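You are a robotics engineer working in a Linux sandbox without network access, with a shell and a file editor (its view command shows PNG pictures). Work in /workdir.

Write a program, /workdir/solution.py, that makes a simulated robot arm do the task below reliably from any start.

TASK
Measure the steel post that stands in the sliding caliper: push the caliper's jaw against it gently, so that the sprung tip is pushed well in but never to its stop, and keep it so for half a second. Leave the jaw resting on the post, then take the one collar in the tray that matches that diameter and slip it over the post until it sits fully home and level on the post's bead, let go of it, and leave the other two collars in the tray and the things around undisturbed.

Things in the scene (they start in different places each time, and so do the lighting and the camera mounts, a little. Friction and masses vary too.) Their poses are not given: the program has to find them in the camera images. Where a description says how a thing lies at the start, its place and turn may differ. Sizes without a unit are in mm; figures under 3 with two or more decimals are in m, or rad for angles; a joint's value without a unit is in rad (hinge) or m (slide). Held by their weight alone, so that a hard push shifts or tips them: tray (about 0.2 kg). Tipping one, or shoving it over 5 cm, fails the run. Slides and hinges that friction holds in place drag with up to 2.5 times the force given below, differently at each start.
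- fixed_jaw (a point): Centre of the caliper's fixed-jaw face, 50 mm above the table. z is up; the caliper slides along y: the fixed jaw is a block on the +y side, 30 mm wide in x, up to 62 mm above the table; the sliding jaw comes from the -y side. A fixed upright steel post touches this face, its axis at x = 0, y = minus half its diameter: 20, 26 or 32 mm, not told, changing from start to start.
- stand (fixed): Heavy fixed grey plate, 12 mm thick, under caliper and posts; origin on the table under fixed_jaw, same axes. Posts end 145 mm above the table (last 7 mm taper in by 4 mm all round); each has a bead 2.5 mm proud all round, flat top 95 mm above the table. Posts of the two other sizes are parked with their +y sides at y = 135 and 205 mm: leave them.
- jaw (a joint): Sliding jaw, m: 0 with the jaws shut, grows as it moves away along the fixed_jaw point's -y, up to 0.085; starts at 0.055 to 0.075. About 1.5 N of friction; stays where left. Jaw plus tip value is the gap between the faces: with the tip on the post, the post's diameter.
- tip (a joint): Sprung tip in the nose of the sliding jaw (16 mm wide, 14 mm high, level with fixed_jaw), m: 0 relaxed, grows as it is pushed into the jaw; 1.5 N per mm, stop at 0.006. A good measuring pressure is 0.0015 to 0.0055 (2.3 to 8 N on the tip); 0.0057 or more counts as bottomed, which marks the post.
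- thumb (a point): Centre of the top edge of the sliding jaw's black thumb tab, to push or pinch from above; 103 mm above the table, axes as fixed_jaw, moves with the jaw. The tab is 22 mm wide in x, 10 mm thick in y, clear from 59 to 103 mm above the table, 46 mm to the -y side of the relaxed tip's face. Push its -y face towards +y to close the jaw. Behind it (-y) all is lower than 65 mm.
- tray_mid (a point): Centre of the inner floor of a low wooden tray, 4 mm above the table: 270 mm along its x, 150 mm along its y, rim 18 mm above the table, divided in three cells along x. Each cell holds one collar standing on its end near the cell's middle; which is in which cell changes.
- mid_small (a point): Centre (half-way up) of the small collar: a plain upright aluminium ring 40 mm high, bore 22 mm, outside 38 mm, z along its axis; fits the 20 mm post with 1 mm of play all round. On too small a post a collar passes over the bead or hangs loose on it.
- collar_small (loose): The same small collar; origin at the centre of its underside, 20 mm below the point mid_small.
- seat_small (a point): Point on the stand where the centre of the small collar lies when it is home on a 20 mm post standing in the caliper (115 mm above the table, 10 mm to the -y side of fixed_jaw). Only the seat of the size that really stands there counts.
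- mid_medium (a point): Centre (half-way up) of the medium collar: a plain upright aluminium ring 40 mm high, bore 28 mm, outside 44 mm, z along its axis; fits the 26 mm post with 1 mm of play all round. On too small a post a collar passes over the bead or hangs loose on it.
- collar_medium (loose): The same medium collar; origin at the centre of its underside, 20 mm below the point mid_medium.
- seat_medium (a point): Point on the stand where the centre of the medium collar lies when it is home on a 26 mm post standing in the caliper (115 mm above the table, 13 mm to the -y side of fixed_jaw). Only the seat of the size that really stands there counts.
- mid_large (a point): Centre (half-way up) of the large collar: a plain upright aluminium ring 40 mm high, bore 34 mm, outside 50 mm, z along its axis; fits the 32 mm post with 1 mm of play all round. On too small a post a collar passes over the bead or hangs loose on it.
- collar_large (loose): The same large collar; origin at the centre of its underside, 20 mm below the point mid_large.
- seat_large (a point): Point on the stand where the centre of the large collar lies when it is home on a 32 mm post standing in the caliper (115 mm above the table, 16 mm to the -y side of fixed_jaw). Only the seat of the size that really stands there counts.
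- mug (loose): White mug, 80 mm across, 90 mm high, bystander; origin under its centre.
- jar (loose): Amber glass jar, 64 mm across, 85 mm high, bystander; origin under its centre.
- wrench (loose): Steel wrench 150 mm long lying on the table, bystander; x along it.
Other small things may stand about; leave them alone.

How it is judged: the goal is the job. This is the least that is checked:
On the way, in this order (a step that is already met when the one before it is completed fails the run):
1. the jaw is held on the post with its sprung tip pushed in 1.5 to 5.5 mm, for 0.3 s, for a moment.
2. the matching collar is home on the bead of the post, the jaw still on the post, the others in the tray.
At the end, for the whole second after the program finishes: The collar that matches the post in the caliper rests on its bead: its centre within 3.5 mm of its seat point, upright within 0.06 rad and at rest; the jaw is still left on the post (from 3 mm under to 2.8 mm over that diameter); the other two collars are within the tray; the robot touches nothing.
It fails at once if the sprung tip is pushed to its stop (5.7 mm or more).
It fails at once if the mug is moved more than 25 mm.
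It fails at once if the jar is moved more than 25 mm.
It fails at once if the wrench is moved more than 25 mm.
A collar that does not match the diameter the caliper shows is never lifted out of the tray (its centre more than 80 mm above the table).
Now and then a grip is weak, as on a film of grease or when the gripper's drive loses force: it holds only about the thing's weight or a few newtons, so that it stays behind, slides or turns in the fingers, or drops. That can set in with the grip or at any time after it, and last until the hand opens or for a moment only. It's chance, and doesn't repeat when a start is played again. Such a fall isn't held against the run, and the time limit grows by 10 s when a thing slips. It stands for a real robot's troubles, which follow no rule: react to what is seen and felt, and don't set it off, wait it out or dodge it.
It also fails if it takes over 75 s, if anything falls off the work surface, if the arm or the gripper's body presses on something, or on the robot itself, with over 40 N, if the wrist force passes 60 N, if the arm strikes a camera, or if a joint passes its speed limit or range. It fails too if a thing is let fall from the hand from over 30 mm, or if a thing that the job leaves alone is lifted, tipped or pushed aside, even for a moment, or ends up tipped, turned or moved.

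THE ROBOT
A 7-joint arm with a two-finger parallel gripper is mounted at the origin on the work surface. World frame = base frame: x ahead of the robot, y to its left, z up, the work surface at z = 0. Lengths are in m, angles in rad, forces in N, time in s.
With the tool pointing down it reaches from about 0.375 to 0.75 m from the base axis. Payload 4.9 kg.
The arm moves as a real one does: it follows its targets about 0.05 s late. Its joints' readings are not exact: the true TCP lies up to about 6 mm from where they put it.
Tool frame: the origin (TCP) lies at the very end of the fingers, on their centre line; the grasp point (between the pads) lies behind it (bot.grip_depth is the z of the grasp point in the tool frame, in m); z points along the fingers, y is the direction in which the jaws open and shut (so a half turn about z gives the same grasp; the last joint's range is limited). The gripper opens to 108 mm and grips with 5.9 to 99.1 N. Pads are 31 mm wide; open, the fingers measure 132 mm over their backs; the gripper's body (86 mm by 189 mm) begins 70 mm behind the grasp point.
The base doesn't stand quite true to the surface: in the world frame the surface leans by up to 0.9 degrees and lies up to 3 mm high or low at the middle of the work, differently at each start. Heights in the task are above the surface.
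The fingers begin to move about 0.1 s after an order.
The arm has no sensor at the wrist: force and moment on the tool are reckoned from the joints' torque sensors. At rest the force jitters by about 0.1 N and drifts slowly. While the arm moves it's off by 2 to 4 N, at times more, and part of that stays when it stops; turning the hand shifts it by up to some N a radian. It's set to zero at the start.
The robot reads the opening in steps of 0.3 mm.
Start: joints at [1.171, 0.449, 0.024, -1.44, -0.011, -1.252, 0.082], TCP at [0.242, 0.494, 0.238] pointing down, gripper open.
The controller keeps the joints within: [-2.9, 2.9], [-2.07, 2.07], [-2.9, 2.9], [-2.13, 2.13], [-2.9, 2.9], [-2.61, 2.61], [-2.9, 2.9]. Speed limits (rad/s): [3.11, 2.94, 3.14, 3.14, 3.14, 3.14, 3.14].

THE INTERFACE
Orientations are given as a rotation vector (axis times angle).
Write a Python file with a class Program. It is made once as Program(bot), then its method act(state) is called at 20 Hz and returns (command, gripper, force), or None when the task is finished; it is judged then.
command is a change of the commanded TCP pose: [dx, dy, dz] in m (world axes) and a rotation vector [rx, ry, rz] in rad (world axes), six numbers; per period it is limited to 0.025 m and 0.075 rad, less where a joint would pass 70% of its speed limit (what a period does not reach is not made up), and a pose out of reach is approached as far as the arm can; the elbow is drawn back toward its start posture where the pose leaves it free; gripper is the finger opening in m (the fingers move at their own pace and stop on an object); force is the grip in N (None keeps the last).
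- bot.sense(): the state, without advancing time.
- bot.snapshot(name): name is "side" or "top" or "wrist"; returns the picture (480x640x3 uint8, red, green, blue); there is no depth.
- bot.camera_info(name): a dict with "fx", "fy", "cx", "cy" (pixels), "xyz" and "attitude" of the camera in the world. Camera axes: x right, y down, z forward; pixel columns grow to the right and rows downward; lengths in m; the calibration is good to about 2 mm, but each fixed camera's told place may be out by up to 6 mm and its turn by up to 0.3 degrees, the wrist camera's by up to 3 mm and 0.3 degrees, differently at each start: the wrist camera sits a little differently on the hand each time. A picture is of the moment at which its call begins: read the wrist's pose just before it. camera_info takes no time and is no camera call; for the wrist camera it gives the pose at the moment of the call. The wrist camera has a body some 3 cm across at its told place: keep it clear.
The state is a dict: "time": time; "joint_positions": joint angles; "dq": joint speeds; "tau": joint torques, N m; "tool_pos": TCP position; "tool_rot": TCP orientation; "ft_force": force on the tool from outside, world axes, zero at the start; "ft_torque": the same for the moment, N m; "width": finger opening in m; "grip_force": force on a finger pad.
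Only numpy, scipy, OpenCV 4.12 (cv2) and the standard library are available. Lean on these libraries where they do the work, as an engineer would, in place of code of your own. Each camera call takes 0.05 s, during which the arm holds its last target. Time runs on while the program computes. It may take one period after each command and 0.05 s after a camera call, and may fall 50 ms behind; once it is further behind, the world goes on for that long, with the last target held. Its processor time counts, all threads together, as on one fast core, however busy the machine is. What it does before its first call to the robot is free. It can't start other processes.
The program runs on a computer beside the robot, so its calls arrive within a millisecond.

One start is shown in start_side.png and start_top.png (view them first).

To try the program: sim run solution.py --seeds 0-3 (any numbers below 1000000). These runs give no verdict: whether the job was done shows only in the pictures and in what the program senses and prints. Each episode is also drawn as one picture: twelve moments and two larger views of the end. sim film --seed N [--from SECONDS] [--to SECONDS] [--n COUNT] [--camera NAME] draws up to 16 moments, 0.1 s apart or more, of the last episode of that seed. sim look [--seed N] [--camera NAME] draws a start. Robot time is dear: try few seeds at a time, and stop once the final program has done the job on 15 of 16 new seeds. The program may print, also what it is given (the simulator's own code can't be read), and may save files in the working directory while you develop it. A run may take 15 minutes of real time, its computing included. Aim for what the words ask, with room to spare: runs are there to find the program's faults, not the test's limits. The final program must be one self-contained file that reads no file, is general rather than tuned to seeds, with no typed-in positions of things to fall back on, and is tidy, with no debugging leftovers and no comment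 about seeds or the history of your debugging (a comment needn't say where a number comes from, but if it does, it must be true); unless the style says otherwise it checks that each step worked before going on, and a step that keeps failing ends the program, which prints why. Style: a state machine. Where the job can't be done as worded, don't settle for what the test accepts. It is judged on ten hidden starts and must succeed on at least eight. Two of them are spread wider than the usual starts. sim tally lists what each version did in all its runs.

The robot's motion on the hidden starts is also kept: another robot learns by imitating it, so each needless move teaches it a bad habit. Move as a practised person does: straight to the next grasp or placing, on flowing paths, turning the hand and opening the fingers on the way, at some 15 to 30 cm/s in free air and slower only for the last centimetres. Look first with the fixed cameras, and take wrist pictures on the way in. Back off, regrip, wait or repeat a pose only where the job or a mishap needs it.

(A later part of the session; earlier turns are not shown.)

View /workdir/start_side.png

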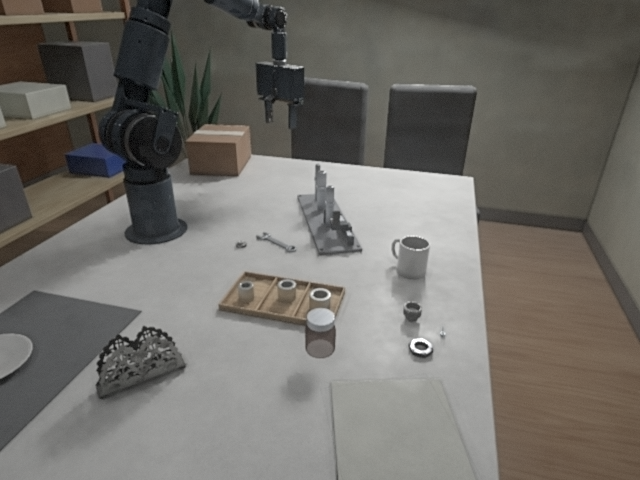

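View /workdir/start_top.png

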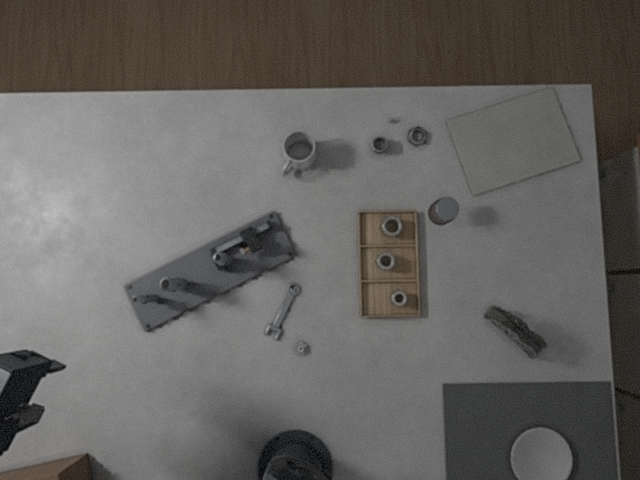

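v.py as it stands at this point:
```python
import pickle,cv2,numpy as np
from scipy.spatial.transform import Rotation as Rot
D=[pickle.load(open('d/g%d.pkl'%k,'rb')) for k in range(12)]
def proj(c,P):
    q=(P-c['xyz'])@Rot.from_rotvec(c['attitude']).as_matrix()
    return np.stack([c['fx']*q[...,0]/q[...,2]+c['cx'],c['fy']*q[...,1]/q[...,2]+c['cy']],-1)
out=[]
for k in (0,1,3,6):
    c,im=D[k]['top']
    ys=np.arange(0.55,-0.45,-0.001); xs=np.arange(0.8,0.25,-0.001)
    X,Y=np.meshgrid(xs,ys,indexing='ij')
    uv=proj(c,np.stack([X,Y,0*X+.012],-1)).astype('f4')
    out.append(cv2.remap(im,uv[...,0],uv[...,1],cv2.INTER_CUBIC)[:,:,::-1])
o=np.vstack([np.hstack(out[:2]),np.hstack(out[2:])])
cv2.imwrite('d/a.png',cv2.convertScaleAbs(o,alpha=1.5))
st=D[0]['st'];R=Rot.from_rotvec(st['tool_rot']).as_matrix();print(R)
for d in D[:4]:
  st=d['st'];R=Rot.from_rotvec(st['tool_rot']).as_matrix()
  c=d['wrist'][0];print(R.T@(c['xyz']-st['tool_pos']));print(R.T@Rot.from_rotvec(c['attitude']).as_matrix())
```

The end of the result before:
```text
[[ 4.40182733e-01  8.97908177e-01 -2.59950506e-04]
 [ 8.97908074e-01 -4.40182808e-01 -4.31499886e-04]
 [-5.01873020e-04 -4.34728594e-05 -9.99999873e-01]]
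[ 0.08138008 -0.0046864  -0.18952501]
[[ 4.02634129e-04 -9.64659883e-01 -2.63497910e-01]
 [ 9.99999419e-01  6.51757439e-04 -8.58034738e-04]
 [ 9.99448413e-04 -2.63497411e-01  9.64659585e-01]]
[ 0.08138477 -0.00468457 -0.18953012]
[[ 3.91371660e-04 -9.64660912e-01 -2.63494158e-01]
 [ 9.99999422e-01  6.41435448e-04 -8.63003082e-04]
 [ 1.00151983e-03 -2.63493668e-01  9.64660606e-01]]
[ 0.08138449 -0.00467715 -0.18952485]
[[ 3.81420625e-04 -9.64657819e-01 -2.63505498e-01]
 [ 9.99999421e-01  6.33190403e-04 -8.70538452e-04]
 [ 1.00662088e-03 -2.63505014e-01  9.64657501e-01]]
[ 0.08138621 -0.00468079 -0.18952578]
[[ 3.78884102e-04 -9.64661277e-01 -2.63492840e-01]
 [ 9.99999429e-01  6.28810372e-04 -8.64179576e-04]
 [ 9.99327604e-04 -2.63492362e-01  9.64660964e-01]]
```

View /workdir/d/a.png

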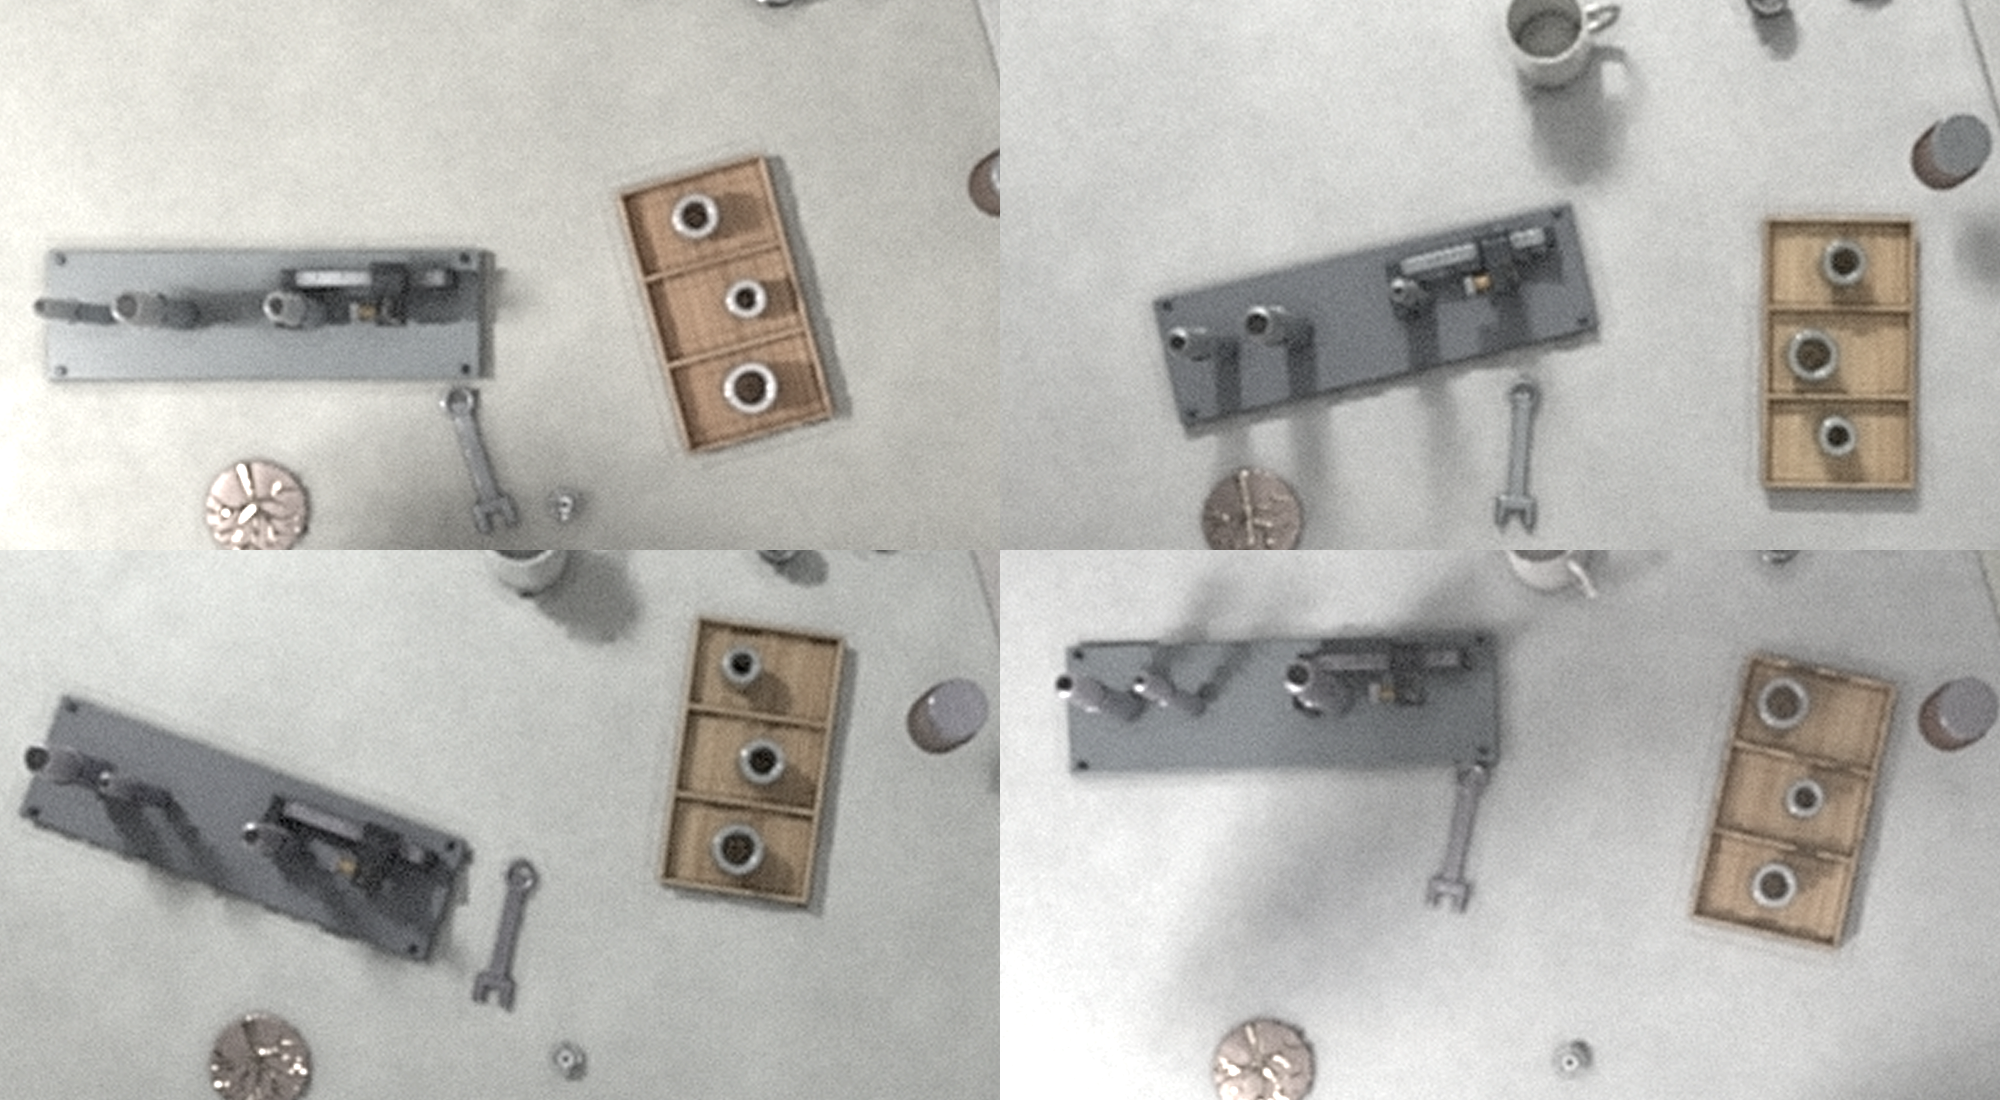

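```bash
cd /workdir; cat > top.py <<'E'
import pickle,cv2,numpy as np,time,itertools
from scipy.spatial.transform import Rotation as Rot
cv2.setNumThreads(1)
def proj(c,P):
    q=(P-c['xyz'])@Rot.from_rotvec(c['attitude']).as_matrix()
    return np.stack([c['fx']*q[...,0]/q[...,2]+c['cx'],c['fy']*q[...,1]/q[...,2]+c['cy']],-1)
def plan(c,im,centre,yaw,z,size,res):
    # col along local x, row along local y
    n=(np.array(size)/res).round().astype(int)+1
    px=np.array([[0,0],[n[0]-1,0],[n[0]-1,n[1]-1],[0,n[1]-1]],'f4')
    Rm=np.array([[np.cos(yaw),-np.sin(yaw)],[np.sin(yaw),np.cos(yaw)]])
    tow=lambda p:(np.asarray(p)-(n-1)/2)*res@Rm.T+centre
    H=cv2.getPerspectiveTransform(px,proj(c,np.c_[tow(px),np.full(4,z)]).astype('f4'))
    return cv2.warpPerspective(im,H,(int(n[0]),int(n[1])),flags=cv2.INTER_LINEAR|cv2.WARP_INVERSE_MAP,borderMode=cv2.BORDER_REPLICATE),tow
def find_stand(c,im):
    g=cv2.GaussianBlur(np.log(im.astype('f4').mean(2)+5),(0,0),0.8)
    res=.004;best=(-9,)
    for yaw in np.radians(np.arange(-90,90,2.)):
        p,tow=plan(c,g,np.array([.5,.05]),yaw,.012,(1.1,1.1),res)
        gx=cv2.blur(np.clip(cv2.Sobel(p,-1,1,0)/4,-.25,.25),(1,100));gy=cv2.blur(np.clip(cv2.Sobel(p,-1,0,1)/4,-.25,.25),(30,1))
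        a,b=16,54
        s=np.minimum(np.minimum(np.roll(gx,-a,1),-np.roll(gx,a,1)),np.minimum(np.roll(gy,-b,0),-np.roll(gy,b,0)))+(np.roll(gx,-a,1)-np.roll(gx,a,1))
        _,m,_,l=cv2.minMaxLoc(s)
        if m>best[0]:best=(m,tow(l),yaw)
    return best
if __name__=='__main__':
    D=[pickle.load(open('d/g%d.pkl'%k,'rb')) for k in range(12)]
    out=[]
    for d in D:
        c,im=d['top'];t=time.time();b=find_stand(c,im);print(b,time.time()-t)
        out.append(plan(c,im,b[1],b[2],.012,(.16,.48),.001)[0][:,:,::-1])
    cv2.imwrite('d/a.png',cv2.convertScaleAbs(np.hstack(out),alpha=1.5))
E
python3 top.py
```

View /workdir/d/a.png

```text
(0.3117617964744568, array([0.486, 0.276]), np.float64(0.0)) 0.5877106189727783
(0.507154643535614, array([0.48310198, 0.17564417]), np.float64(0.24434609527920614)) 0.709078311920166
(0.42081302404403687, array([0.48317993, 0.26743294]), np.float64(0.10471975511965978)) 0.7921204566955566
(0.5752749443054199, array([0.51835847, 0.30510579]), np.float64(-0.3490658503988659)) 0.5133426189422607
(0.5416259765625, array([0.58283517, 0.2376868 ]), np.float64(0.10471975511965978)) 0.46945977210998535
(0.3903789520263672, array([0.49108588, 0.21343971]), np.float64(0.5235987755982988)) 0.46526455879211426
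(0.5113500952720642, array([0.646, 0.268]), np.float64(0.0)) 0.4523909091949463
(0.4583301842212677, array([0.60353704, 0.31696831]), np.float64(-0.4188790204786391)) 0.48599815368652344
(0.6094376444816589, array([0.56171786, 0.27358646]), np.float64(-0.13962634015954636)) 0.48627662658691406
(0.46955907344818115, array([0.50864386, 0.28939357]), np.float64(0.3490658503988659)) 0.6090524196624756
(0.5702364444732666, array([0.534, 0.336]), np.float64(0.0)) 0.5473110675811768
(0.5052673816680908, array([0.68335751, 0.17427398]), np.float64(-0.2792526803190927)) 0.5132310390472412
```

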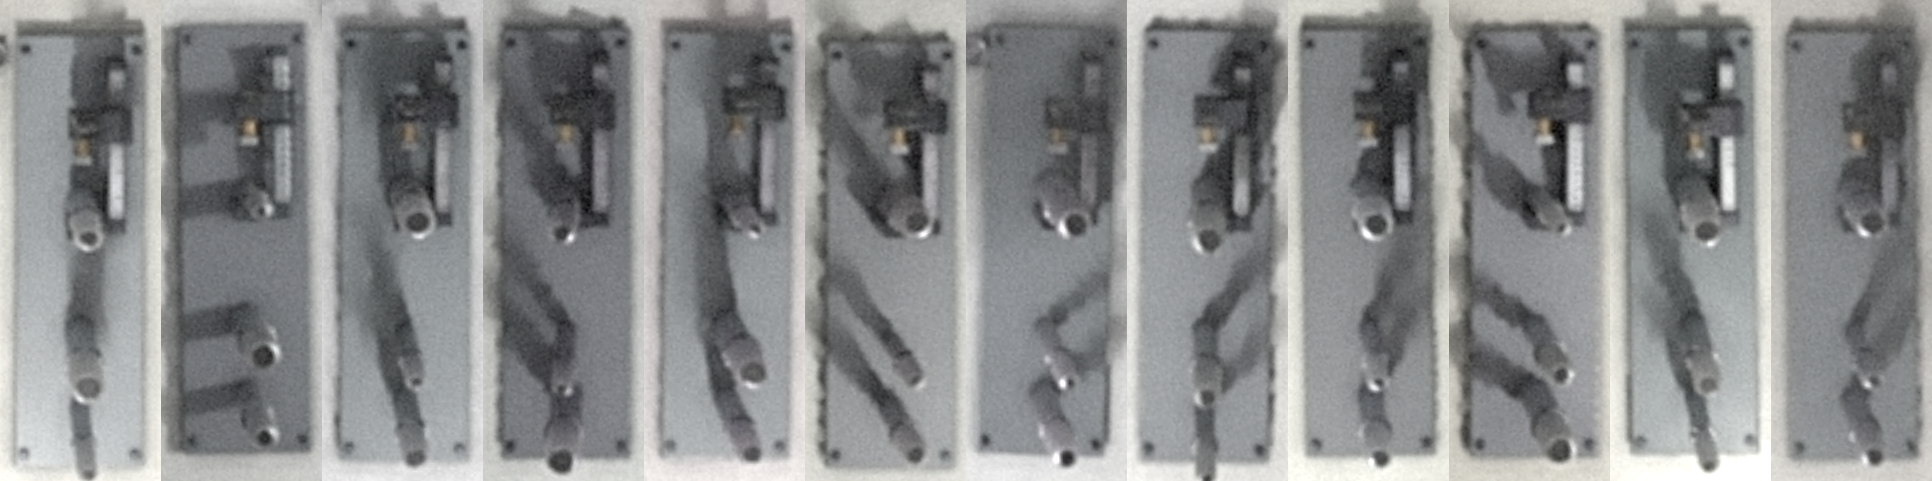

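```bash
cd /workdir; cat > exlib.py <<'E'
import numpy as np, cv2, pickle, os, time
from scipy.spatial.transform import Rotation as Rot
def down(yaw): return Rot.from_matrix([[np.cos(yaw),np.sin(yaw),0],[np.sin(yaw),-np.cos(yaw),0],[0,0,-1]])
class Base:
    def __init__(s,bot):
        s.bot=bot; s.g=None; s.log=[]; s.pics=[]; s.w=.108; s.f=None; s.tag=''
    def act(s,st):
        s.st=st
        if s.g is None:
            s.p=st['tool_pos'].copy(); s.r=Rot.from_rotvec(st['tool_rot']); s.g=s.run()
        s.log.append((s.tag,dict(st),s.p.copy()))
        try: p,r=next(s.g)
        except StopIteration:
            k=len([f for f in os.listdir('d') if f.startswith('e')])
            pickle.dump((s.log,s.pics),open('d/e%d.pkl'%k,'wb')); print('saved',k); return None
        c=np.r_[p-s.p,(r*s.r.inv()).as_rotvec()]; s.p=np.array(p); s.r=r
        return c,s.w,s.f
    def snap(s,n='wrist'):
        st=s.bot.sense();c=s.bot.camera_info(n);im=s.bot.snapshot(n);s.pics.append((s.tag,n,st,c,im));return c,im
    def move(s,p,r=None,v=.2,snap=0,lin=False):
        p=np.array(p);r=r if r is not None else s.r;p0,r0=s.p.copy(),s.r;d=(r*r0.inv()).as_rotvec()
        n=int(max(np.linalg.norm(p-p0)/v*(1 if lin else 1.5),np.linalg.norm(d)/.6,.3)/.05)
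        for i in range(1,n+1):
            u=i/n
            if not lin:u=u*u*(3-2*u)
            if snap and i%snap==0: s.snap()
            yield p0+(p-p0)*u,Rot.from_rotvec(d*u)*r0
    def wait(s,t):
        for i in range(int(t/.05)): yield s.p,s.r
E
(cat exlib.py; sed -n '1,/^if __name/p' top.py | head -n -1; cat <<'E'
class Program(Base):
    def run(s):
        c,im=s.snap('top'); _,o,yaw=find_stand(c,im)
        ex=np.array([np.cos(yaw),np.sin(yaw),0]);ey=np.array([-np.sin(yaw),np.cos(yaw),0]);o=np.r_[o,0]-.025*ey
        P=lambda x,y,z:o+x*ex+y*ey+[0,0,z]
        s.w=0; s.tag='go'
        yield from s.move(P(-.0,-.03,.24),down(yaw),snap=8)
        s.tag='hi';yield from s.wait(.4);s.snap()
        yield from s.move(P(-.0,-.15,.19))
        s.tag='mid';yield from s.wait(.4);s.snap()
        yield from s.move(P(-.0,-.16,.12))
        s.tag='low';yield from s.wait(.4);s.snap();s.snap('side');s.snap('top')
        yield from s.move(P(-.0,-.12,.12),v=.02,lin=True)
        yield from s.wait(.4)
        yield from s.move(P(-.0,-.10,.12),v=.005,lin=True)
        s.tag='low2';yield from s.wait(.4);s.snap()
        yield from s.move(P(-.0,-.11,.19))
        s.w=.07
        yield from s.move(P(-.04,-.03,.17))
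        s.tag='over';yield from s.wait(.4);s.snap()
        s.tag='go';yield from s.move([.5,-.2,.2],down(0))
        s.tag='tray';yield from s.wait(.4);s.snap()
        yield from s.move([.5,-.2,.1],down(0))
        s.tag='tray';yield from s.wait(.4);s.snap()
E
) > ex1.py; sim run ex1.py --seeds 0; cat > v.py <<'E'
import pickle,cv2,numpy as np,sys
log,pics=pickle.load(open('d/e%s.pkl'%sys.argv[1],'rb'))
ims=[]
for t,n,st,c,im in pics[1:]:
    im=im[:,:,::-1].copy();cv2.putText(im,'%s %.2f'%(t,st['time']),(5,470),0,.7,(0,255,255),2);ims.append(im)
while len(ims)%3: ims.append(ims[0]*0)
cv2.imwrite('d/a.png',np.vstack([np.hstack(ims[i:i+3]) for i in range(0,len(ims),3)]))
np.set_printoptions(precision=2,suppress=True,linewidth=200)
for t,st,p in log[::2]: print(t,'%.2f'%st['time'],st['tool_pos']*1e3,(p-st['tool_pos'])*1e3,st['ft_force'],'%.1f'%(st['width']*1e3))
E
python3 v.py 0
```

View /workdir/d/a.png

```text
seed 0: ran (20.45 s)
  peaks (forces smoothed over 0.04 s; joint_speed as a share of its limit): {'wrist_N': 2.42, 'joint_speed': 0.17}
  printed:
    saved 0
seed 0 drawn, picture: /workdir/pics/film_13_0.png
1 run
 0.00 [241.98 493.69 238.32] [0. 0. 0.] [0. 0. 0.] 107.5
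go 0.15 [242.04 493.66 238.41] [ 0.92 -1.07 -0.09] [-0.42  0.43  0.05] 107.5
go 0.25 [243.58 491.88 238.45] [ 2.21 -2.46 -0.11] [-1.26  0.09 -0.52] 99.2
go 0.35 [247.63 487.37 238.44] [ 2.72 -3.04 -0.07] [-1.73 -0.91  0.03] 86.8
go 0.50 [254.98 479.63 238.87] [ 1.48 -2.13 -0.46] [-0.99 -0.39 -1.32] 67.0
go 0.60 [259.63 474.11 238.49] [ 4.35 -5.01 -0.02] [-0.95  0.57 -1.9 ] 53.9
go 0.70 [268.47 464.13 238.54] [ 4.3  -4.85 -0.01] [-0.92  0.71 -1.22] 40.5
go 0.80 [278.31 453.37 238.82] [ 4.36 -5.17 -0.22] [-0.2   1.77 -0.56] 27.4
go 0.95 [291.14 439.31 239.22] [ 2.41 -3.26 -0.55] [ 0.48 -0.02 -0.15] 7.7
go 1.05 [298.56 430.69 238.69] [ 6.68 -7.7   0.06] [ 0.16  1.4  -1.14] 1.0
go 1.15 [311.68 415.83 238.84] [ 5.92 -6.65 -0.  ] [ 1.12 -0.16 -1.34] 0.3
go 1.25 [324.94 401.24 239.17] [ 5.54 -6.45 -0.25] [ 1.26 -1.04  0.09] 0.3
go 1.40 [340.67 383.71 239.36] [ 3.06 -3.74 -0.34] [ 0.76  1.38 -1.4 ] 0.3
go 1.50 [349.64 373.84 239.09] [ 7.57 -8.92  0.02] [ 0.7   1.83 -1.18] 0.3
go 1.60 [364.39 357.11 239.7 ] [ 6.38 -7.34 -0.5 ] [ 2.13  0.82 -1.2 ] 0.3
go 1.70 [378.23 340.94 239.84] [ 6.01 -6.23 -0.54] [ 0.81 -0.94 -0.94] 0.3
go 1.85 [394.35 323.16 239.73] [ 3.15 -3.25 -0.35] [ 2.54 -1.07 -0.88] 0.3
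go 1.95 [403.3  313.91 239.76] [ 7.07 -8.4  -0.28] [ 2.72  1.   -1.4 ] 0.3
go 2.05 [416.79 298.75 239.86] [ 5.95 -7.05 -0.3 ] [ 3.22 -1.15 -1.64] 0.3
go 2.15 [429.11 284.76 239.86] [ 5.32 -6.13 -0.21] [ 2.2  -0.65 -2.21] 0.3
go 2.30 [442.4  269.58 239.65] [ 2.9  -3.1   0.07] [ 0.38 -0.46 -0.8 ] 0.3
go 2.40 [449.74 262.18 240.02] [ 5.46 -6.77 -0.24] [ 1.5  -0.93 -2.03] 0.3
go 2.50 [460.08 250.56 240.15] [ 3.91 -4.97 -0.3 ] [ 3.4  -2.97 -2.29] 0.3
go 2.60 [468.52 240.64 239.93] [ 3.   -3.46 -0.03] [ 3.82 -2.53 -1.28] 0.3
go 2.75 [476.42 231.29 239.85] [ 1.21 -0.94  0.1 ] [ 2.43 -2.97 -1.47] 0.3
go 2.85 [479.93 228.04 240.19] [ 2.25 -2.77 -0.22] [ 2.58 -3.57 -1.04] 0.3
go 2.95 [483.91 223.88 240.16] [ 1.11 -1.79 -0.17] [ 4.16 -2.84 -0.16] 0.3
go 3.05 [485.94 221.25 239.95] [ 0.06 -0.25  0.05] [ 4.74 -2.66 -1.28] 0.3
hi 3.15 [486.43 221.31 239.72] [-0.43 -0.31  0.28] [ 4.86 -2.73 -1.71] 0.3
hi 3.25 [485.99 221.71 239.8 ] [ 0.01 -0.71  0.2 ] [ 4.82 -2.88 -1.05] 0.3
hi 3.35 [485.82 221.55 240.04] [ 0.18 -0.55 -0.04] [ 4.61 -2.91 -0.95] 0.3
hi 3.45 [485.95 221.38 240.16] [ 0.05 -0.38 -0.16] [ 4.32 -2.9  -1.09] 0.3
hi 3.60 [486.16 220.39 239.68] [-0.16 -3.1  -1.23] [ 3.96 -2.09 -0.92] 0.3
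hi 3.70 [485.99 213.93 236.5 ] [ 0.01 -6.65 -2.22] [ 3.59 -1.41 -1.01] 0.3
hi 3.80 [485.79 201.02 231.16] [ 0.21 -8.36 -2.97] [ 3.1  -2.68 -0.4 ] 0.3
hi 3.90 [485.97 183.82 224.5 ] [ 0.03 -8.73 -3.62] [ 3.2  -2.65 -0.42] 0.3
hi 4.00 [486.11 164.6  216.97] [-0.11 -8.34 -3.94] [ 2.15 -1.37  0.11] 0.3
hi 4.10 [486.04 145.5  209.16] [-0.04 -7.64 -3.8 ] [ 3.08 -2.39 -0.79] 0.3
hi 4.20 [485.97 127.65 201.82] [ 0.03 -6.09 -3.26] [ 3.17 -2.05 -0.54] 0.3
hi 4.30 [485.92 112.88 195.7 ] [ 0.08 -3.85 -2.35] [ 4.43 -3.43 -2.26] 0.3
hi 4.40 [486.04 102.73 191.66] [-0.04 -0.77 -1.26] [ 2.26 -4.15 -2.66] 0.3
mid 4.50 [485.98  99.64 189.97] [0.02 1.36 0.03] [ 3.23 -3.77 -1.45] 0.3
mid 4.60 [486.17 101.33 190.12] [-0.17 -0.33 -0.12] [ 3.12 -3.21 -1.01] 0.3
mid 4.70 [486.12 102.1  190.26] [-0.12 -1.1  -0.26] [ 2.49 -3.22 -1.06] 0.3
mid 4.80 [486.06 101.84 190.24] [-0.06 -0.84 -0.24] [ 2.5  -3.4  -1.34] 0.3
mid 4.95 [486.21 101.52 190.02] [-0.21 -0.8  -1.98] [ 2.4  -3.18 -1.2 ] 0.3
mid 5.05 [487.35 100.58 184.43] [-1.35 -1.74 -9.55] [ 3.17 -3.12  1.58] 0.3
mid 5.15 [487.2   97.75 167.28] [ -1.2   -1.75 -12.28] [ 1.89 -3.82  0.73] 0.3
mid 5.25 [486.44  94.44 145.59] [ -0.44  -1.28 -10.47] [ 2.71 -4.32 -0.64] 0.3
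mid 5.35 [485.63  91.54 127.16] [ 0.37 -0.26 -5.2 ] [ 2.96 -2.51 -1.73] 0.3
low 5.45 [484.97  90.27 118.77] [1.03 0.73 1.23] [ 3.09 -4.07 -1.39] 0.3
low 5.55 [485.45  91.02 119.33] [ 0.55 -0.02  0.67] [ 3.33 -3.65 -0.41] 0.3
low 5.65 [486.16  91.44 120.51] [-0.16 -0.44 -0.51] [ 2.73 -3.7  -0.64] 0.3
low 5.75 [486.6   91.56 120.82] [-0.6  -0.56 -0.82] [ 3.31 -4.   -0.79] 0.3
low 6.00 [486.34  91.35 120.45] [-0.34  0.65 -0.45] [ 3.55 -3.84 -0.9 ] 0.3
low 6.10 [486.34  92.42 120.35] [-0.34  1.58 -0.35] [ 3.41 -3.27 -1.5 ] 0.3
low 6.20 [486.14  94.87 120.15] [-0.14  1.13 -0.15] [ 4.18 -3.69 -1.3 ] 0.3
low 6.30 [485.95  97.05 120.  ] [ 0.05  0.95 -0.  ] [ 3.89 -3.62 -1.65] 0.3
low 6.40 [485.97  99.11 120.07] [ 0.03  0.89 -0.07] [ 4.26 -3.81 -1.19] 0.3
low 6.50 [486.08 101.2  120.18] [-0.08  0.8  -0.18] [ 3.7  -3.72 -0.63] 0.3
low 6.60 [486.11 103.24 120.25] [-0.11  0.76 -0.25] [ 3.65 -3.8  -0.62] 0.3
low 6.70 [486.15 105.25 120.33] [-0.15  0.75 -0.33] [ 3.75 -2.78 -0.93] 0.3
low 6.80 [486.19 107.27 120.41] [-0.19  0.73 -0.41] [ 2.65 -2.77 -1.09] 0.3
low 6.90 [486.19 109.27 120.39] [-0.19  0.73 -0.39] [ 2.75 -2.62 -0.43] 0.3
low 7.00 [486.15 111.25 120.28] [-0.15  0.75 -0.28] [ 2.34 -2.61 -1.19] 0.3
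low 7.10 [486.13 113.26 120.21] [-0.13  0.74 -0.21] [ 2.19 -2.58 -0.98] 0.3
low 7.20 [486.11 115.24 120.17] [-0.11  0.76 -0.17] [ 2.82 -2.06 -0.82] 0.3
low 7.30 [486.11 117.24 120.15] [-0.11  0.76 -0.15] [ 3.36 -3.16 -1.31] 0.3
low 7.40 [486.11 119.23 120.15] [-0.11  0.77 -0.15] [ 3.41 -3.55 -1.19] 0.3
low 7.50 [486.1  121.23 120.14] [-0.1   0.77 -0.14] [ 4.13 -3.58 -1.2 ] 0.3
low 7.60 [486.11 123.24 120.14] [-0.11  0.76 -0.14] [ 4.62 -3.09 -1.41] 0.3
low 7.70 [486.11 125.24 120.14] [-0.11  0.76 -0.14] [ 4.68 -2.72 -1.55] 0.3
low 7.80 [486.11 127.24 120.14] [-0.11  0.76 -0.14] [ 4.86 -2.33 -1.68] 0.3
low 7.90 [486.11 129.24 120.14] [-0.11  0.76 -0.14] [ 4.98 -2.58 -1.13] 0.3
low 8.00 [486.12 131.16 120.14] [-0.12 -0.16 -0.14] [ 4.55 -2.67 -0.93] 0.3
low 8.10 [486.11 131.73 120.08] [-0.11 -0.73 -0.08] [ 4.94 -2.54 -0.93] 0.3
low 8.20 [486.21 131.68 120.03] [-0.21 -0.68 -0.03] [ 4.87 -2.83 -0.87] 0.3
low 8.30 [486.35 131.53 119.98] [-0.35 -0.53  0.02] [ 4.7  -2.81 -0.7 ] 0.3
low 8.40 [486.21 131.35 119.81] [-0.21 -0.1   0.19] [ 4.31 -2.99 -0.56] 0.3
low 8.50 [486.15 131.67 119.85] [-0.15  0.09  0.15] [ 4.68 -2.79 -0.54] 0.3
low 8.60 [486.18 132.14 119.98] [-0.18  0.13  0.02] [ 4.53 -3.01 -0.65] 0.3
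low 8.70 [486.22 132.56 120.07] [-0.22  0.21 -0.07] [ 4.27 -2.96 -0.52] 0.3
low 8.80 [486.23 132.96 120.08] [-0.23  0.32 -0.08] [ 4.46 -3.02 -0.65] 0.3
low 8.90 [486.16 133.34 120.08] [-0.16  0.44 -0.08] [ 4.23 -2.96 -0.72] 0.3
low 9.00 [486.05 133.85 120.04] [-0.05  0.44 -0.04] [ 3.99 -3.35 -0.38] 0.3
low 9.10 [485.92 134.47 120.  ] [0.08 0.33 0.  ] [ 3.61 -3.57 -0.73] 0.3
low 9.20 [485.8  135.01 119.96] [0.2  0.29 0.04] [ 3.73 -3.73 -0.38] 0.3
low 9.30 [485.72 135.54 119.94] [0.28 0.27 0.06] [ 3.66 -3.73 -0.03] 0.3
low 9.40 [485.87 136.14 120.03] [ 0.13  0.18 -0.03] [ 3.85 -3.57 -0.38] 0.3
low 9.50 [485.99 136.69 120.11] [ 0.01  0.13 -0.11] [ 3.82 -3.7  -0.75] 0.3
low 9.60 [486.04 137.22 120.15] [-0.04  0.11 -0.15] [ 3.57 -4.01 -0.45] 0.3
low 9.70 [486.09 137.75 120.2 ] [-0.09  0.08 -0.2 ] [ 3.52 -4.52 -0.49] 0.3
low 9.80 [486.11 138.27 120.24] [-0.11  0.07 -0.24] [ 3.6  -4.6  -0.47] 0.3
low 9.90 [486.13 138.78 120.27] [-0.13  0.07 -0.27] [ 3.52 -4.68  0.02] 0.3
low 10.00 [486.15 139.29 120.31] [-0.15  0.06 -0.31] [ 3.37 -5.23  0.14] 0.3
low 10.10 [486.17 139.81 120.35] [-0.17  0.05 -0.35] [ 3.36 -4.66  0.42] 0.3
low 10.20 [486.18 140.32 120.4 ] [-0.18  0.04 -0.4 ] [ 3.51 -4.72  0.07] 0.3
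low 10.30 [486.2  140.83 120.45] [-0.2   0.04 -0.45] [ 3.8  -4.94  0.21] 0.3
low 10.40 [486.21 141.35 120.48] [-0.21  0.03 -0.48] [ 3.64 -4.66  0.25] 0.3
low 10.50 [486.18 141.84 120.38] [-0.18  0.04 -0.38] [ 3.63 -4.3   0.15] 0.3
low 10.60 [486.14 142.32 120.27] [-0.14  0.07 -0.27] [ 3.7  -4.36  0.37] 0.3
low 10.70 [486.12 142.83 120.2 ] [-0.12  0.07 -0.2 ] [ 3.9  -4.36  0.4 ] 0.3
low 10.80 [486.11 143.33 120.17] [-0.11  0.08 -0.17] [ 3.59 -4.31  0.56] 0.3
low 10.90 [486.1  143.82 120.15] [-0.1   0.09 -0.15] [ 3.56 -4.06  0.8 ] 0.3
low 11.00 [486.11 144.34 120.15] [-0.11  0.08 -0.15] [ 3.74 -4.01  0.08] 0.3
low 11.10 [486.11 144.85 120.15] [-0.11  0.08 -0.15] [ 3.41 -4.39  0.04] 0.3
low 11.20 [486.1  145.35 120.14] [-0.1   0.08 -0.14] [ 3.21 -4.26 -0.32] 0.3
low 11.30 [486.11 145.86 120.14] [-0.11  0.08 -0.14] [ 2.73 -4.36 -0.39] 0.3
low 11.40 [486.11 146.37 120.14] [-0.11  0.07 -0.14] [ 2.59 -4.28 -0.39] 0.3
low 11.50 [486.1  146.87 120.14] [-0.1   0.08 -0.14] [ 2.62 -4.16 -0.8 ] 0.3
low 11.60 [486.11 147.38 120.15] [-0.11  0.08 -0.15] [ 2.69 -3.99 -0.56] 0.3
low 11.70 [486.1  147.89 120.14] [-0.1   0.07 -0.14] [ 2.9  -4.02 -0.67] 0.3
low 11.80 [486.11 148.39 120.14] [-0.11  0.08 -0.14] [ 3.37 -3.96 -0.66] 0.3
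low 11.90 [486.1  148.89 120.14] [-0.1   0.09 -0.14] [ 3.67 -4.12 -0.93] 0.3
low 12.00 [486.11 149.41 120.14] [-0.11  0.07 -0.14] [ 3.72 -4.11 -1.04] 0.3
low 12.10 [486.1  149.91 120.14] [-0.1   0.08 -0.14] [ 3.63 -4.23 -1.06] 0.3
low 12.20 [486.11 150.41 120.15] [-0.11  0.08 -0.15] [ 3.76 -3.99 -1.17] 0.3
low 12.30 [486.11 150.92 120.14] [-0.11  0.08 -0.14] [ 3.28 -3.66 -1.16] 0.3
low2 12.40 [486.09 151.25 120.13] [-0.09 -0.25 -0.13] [ 3.06 -3.59 -0.74] 0.3
low2 12.50 [486.1  151.31 120.12] [-0.1  -0.31 -0.12] [ 3.4  -3.64 -0.72] 0.3
low2 12.60 [486.1  151.38 120.11] [-0.1  -0.38 -0.11] [ 3.49 -3.56 -0.76] 0.3
low2 12.70 [486.1  151.46 120.1 ] [-0.1  -0.46 -0.1 ] [ 3.42 -3.46 -0.82] 0.3
low2 12.85 [485.14 150.91 121.31] [ 0.86 -0.95  5.97] [ 3.54 -3.14 -2.43] 0.3
low2 12.95 [484.43 148.88 133.11] [ 1.57 -1.4  11.53] [ 3.59 -4.46 -2.34] 0.3
low2 13.05 [485.31 146.36 154.11] [ 0.69 -1.84 11.25] [ 4.34 -3.26 -1.1 ] 0.3
low2 13.15 [486.18 143.57 175.4 ] [-0.18 -1.53  7.32] [ 3.92 -2.98 -0.58] 0.3
low2 13.25 [486.94 141.57 189.52] [-0.94 -0.57  0.48] [ 2.43 -4.18 -0.14] 0.3
low2 13.35 [486.38 142.13 191.42] [-2.93  3.97 -2.7 ] [ 2.99 -5.79 -0.27] 0.3
low2 13.45 [481.18 150.48 187.53] [-4.22  8.58 -2.04] [ 2.06 -4.1  -0.3 ] 8.6
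low2 13.55 [472.65 166.97 182.7 ] [-4.35  9.43 -1.55] [ 3.36 -3.21 -1.09] 21.1
low2 13.65 [463.12 186.07 178.09] [-3.92  8.53 -1.49] [ 3.01 -5.36 -2.18] 34.5
low2 13.75 [454.16 204.13 174.16] [-2.75  6.06 -1.46] [ 5.04 -3.02 -1.23] 47.5
low2 13.85 [447.35 217.68 170.95] [-0.67  1.97 -0.61] [ 2.62 -1.91  0.46] 60.6
over 13.95 [444.81 223.   169.63] [ 1.19 -2.    0.37] [ 1.3  -1.73 -0.1 ] 68.9
over 14.05 [445.29 222.05 169.64] [ 0.71 -1.05  0.36] [ 2.1  -1.93 -0.05] 69.9
over 14.15 [445.85 220.73 169.72] [0.15 0.27 0.28] [ 1.96 -1.91 -0.22] 69.9
over 14.25 [446.01 220.37 169.75] [-0.01  0.63  0.25] [ 1.86 -1.88  0.1 ] 69.9
go 14.40 [446.31 220.14 169.91] [-0.27  0.54  0.11] [ 1.97 -2.22 -0.02] 69.9
go 14.50 [446.46 219.83 169.95] [-0.1  -1.6   0.25] [ 1.73 -1.67  0.09] 69.9
go 14.60 [446.99 216.83 170.25] [-0.03 -3.37  0.29] [ 2.13 -2.27 -0.77] 69.9
go 14.70 [447.56 210.6  170.73] [ 0.29 -4.03  0.3 ] [ 2.6  -1.82 -1.63] 69.9
go 14.80 [448.6  202.34 171.45] [ 0.39 -4.66  0.21] [ 3.25 -2.41 -1.05] 69.9
go 14.90 [449.89 192.3  172.24] [ 0.48 -5.32  0.18] [ 3.63 -2.85 -0.74] 69.9
go 15.00 [451.36 180.58 173.09] [ 0.59 -5.96  0.21] [ 2.54 -2.04 -1.2 ] 69.9
go 15.10 [453.04 167.34 174.05] [ 0.68 -6.58  0.25] [ 2.33 -2.26  0.16] 69.9
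go 15.20 [454.9  152.73 175.1 ] [ 0.77 -7.15  0.28] [ 2.82 -3.32  0.72] 69.9
go 15.30 [457.   136.91 176.25] [ 0.77 -7.69  0.29] [ 3.68 -3.71 -0.64] 69.9
go 15.40 [459.43 120.08 177.48] [ 0.57 -8.23  0.3 ] [ 2.54 -2.94 -1.74] 69.9
go 15.50 [461.8  102.23 178.78] [ 0.54 -8.59  0.3 ] [ 2.04 -2.98 -0.59] 69.9
go 15.60 [464.13  83.57 180.1 ] [ 0.63 -8.84  0.33] [ 3.88 -3.08 -0.78] 69.9
go 15.70 [465.88  64.18 181.09] [ 1.37 -8.88  0.72] [ 4.5  -1.13 -0.03] 69.9
go 15.80 [468.29  44.49 182.54] [ 1.5  -8.98  0.68] [ 2.89 -1.8  -1.98] 69.9
go 15.90 [471.    24.59 184.55] [ 1.36 -9.08  0.1 ] [ 2.38 -1.49 -0.73] 69.9
go 16.00 [473.59   4.51 186.19] [ 1.34 -9.04 -0.12] [ 2.76 -1.97 -0.28] 69.9
go 16.10 [476.1  -15.51 187.6 ] [ 1.38 -8.93 -0.11] [ 2.96 -2.01 -0.83] 69.9
go 16.20 [478.6  -35.33 188.98] [ 1.4  -8.74 -0.1 ] [ 3.45 -3.27 -0.64] 69.9
go 16.30 [481.06 -54.79 190.36] [ 1.4  -8.46 -0.11] [ 2.63 -3.08 -0.7 ] 69.9
go 16.40 [483.45 -73.72 191.7 ] [ 1.39 -8.12 -0.12] [ 2.15 -3.16 -1.29] 69.9
go 16.50 [485.66 -92.21 193.02] [ 1.47 -7.44 -0.17] [ 4.57 -1.94 -1.52] 69.9
go 16.60 [ 487.68 -110.02  194.3 ] [ 1.62 -6.51 -0.25] [ 3.39 -1.85 -0.73] 69.9
go 16.70 [ 489.74 -126.32  195.44] [ 1.58 -6.01 -0.26] [ 1.9  -1.86 -1.04] 69.9
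go 16.80 [ 491.68 -141.31  196.47] [ 1.51 -5.56 -0.25] [ 3.47 -2.86 -2.28] 69.9
go 16.90 [ 493.54 -154.79  197.39] [ 1.32 -5.2  -0.24] [ 4.61 -3.87 -0.38] 69.9
go 17.00 [ 495.42 -166.8   198.07] [ 0.93 -4.74 -0.1 ] [ 3.74 -4.39 -0.62] 69.9
go 17.10 [ 496.95 -177.2   198.59] [ 0.66 -4.16  0.08] [ 3.77 -2.59  0.15] 69.9
go 17.20 [ 498.16 -185.9   199.1 ] [ 0.47 -3.38  0.14] [ 3.01 -2.72 -0.95] 69.9
go 17.30 [ 499.08 -192.65  199.55] [ 0.29 -2.47  0.1 ] [ 3.37 -3.3  -1.14] 69.9
go 17.40 [ 499.71 -197.28  199.88] [ 0.13 -1.47  0.03] [ 3.17 -4.41 -1.21] 69.9
go 17.50 [ 500.03 -199.62  200.05] [-0.03 -0.38 -0.05] [ 2.66 -5.69 -1.62] 69.9
tray 17.60 [ 500.23 -199.83  199.96] [-0.23 -0.17  0.04] [ 2.25 -5.28 -2.36] 69.9
tray 17.70 [ 500.58 -199.53  199.87] [-0.58 -0.47  0.13] [ 2.15 -5.11 -2.34] 69.9
tray 17.80 [ 500.41 -199.5   199.89] [-0.41 -0.5   0.11] [ 1.93 -4.74 -2.2 ] 69.9
tray 17.90 [ 500.19 -199.61  200.02] [-0.19 -0.39 -0.02] [ 2.07 -4.68 -2.42] 69.9
tray 18.05 [ 500.34 -199.89  199.21] [-0.34 -0.11 -4.07] [ 2.88 -4.4  -0.31] 69.9
tray 18.15 [ 500.88 -200.14  191.28] [-0.88  0.14 -8.82] [ 3.66 -3.67  0.21] 69.9
tray 18.25 [ 500.42 -200.27  175.23] [ -0.42   0.27 -10.43] [ 2.13 -4.   -0.4 ] 69.9
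tray 18.35 [ 500.08 -200.31  155.6 ] [ -0.08   0.31 -10.59] [ 3.06 -4.77 -0.79] 69.9
tray 18.45 [ 499.79 -200.18  135.36] [ 0.21  0.18 -9.44] [ 3.39 -3.8   0.92] 69.9
tray 18.55 [ 499.47 -200.05  117.27] [ 0.53  0.05 -6.87] [ 3.26 -2.78  0.23] 69.9
tray 18.65 [ 499.14 -199.88  104.12] [ 0.86 -0.12 -2.85] [ 2.64 -2.4  -1.55] 69.9
tray 18.75 [ 499.15 -199.72   99.  ] [ 0.85 -0.28  1.  ] [ 1.85 -2.92 -2.12] 69.9
tray 18.85 [ 499.65 -199.63   99.52] [ 0.35 -0.37  0.48] [ 2.25 -3.18 -1.28] 69.9
tray 18.95 [ 500.15 -199.67  100.29] [-0.15 -0.33 -0.29] [ 3.11 -3.7  -1.38] 69.9
tray 19.05 [ 500.4 -199.8  100.5] [-0.4 -0.2 -0.5] [ 3.32 -3.87 -1.39] 69.9
```

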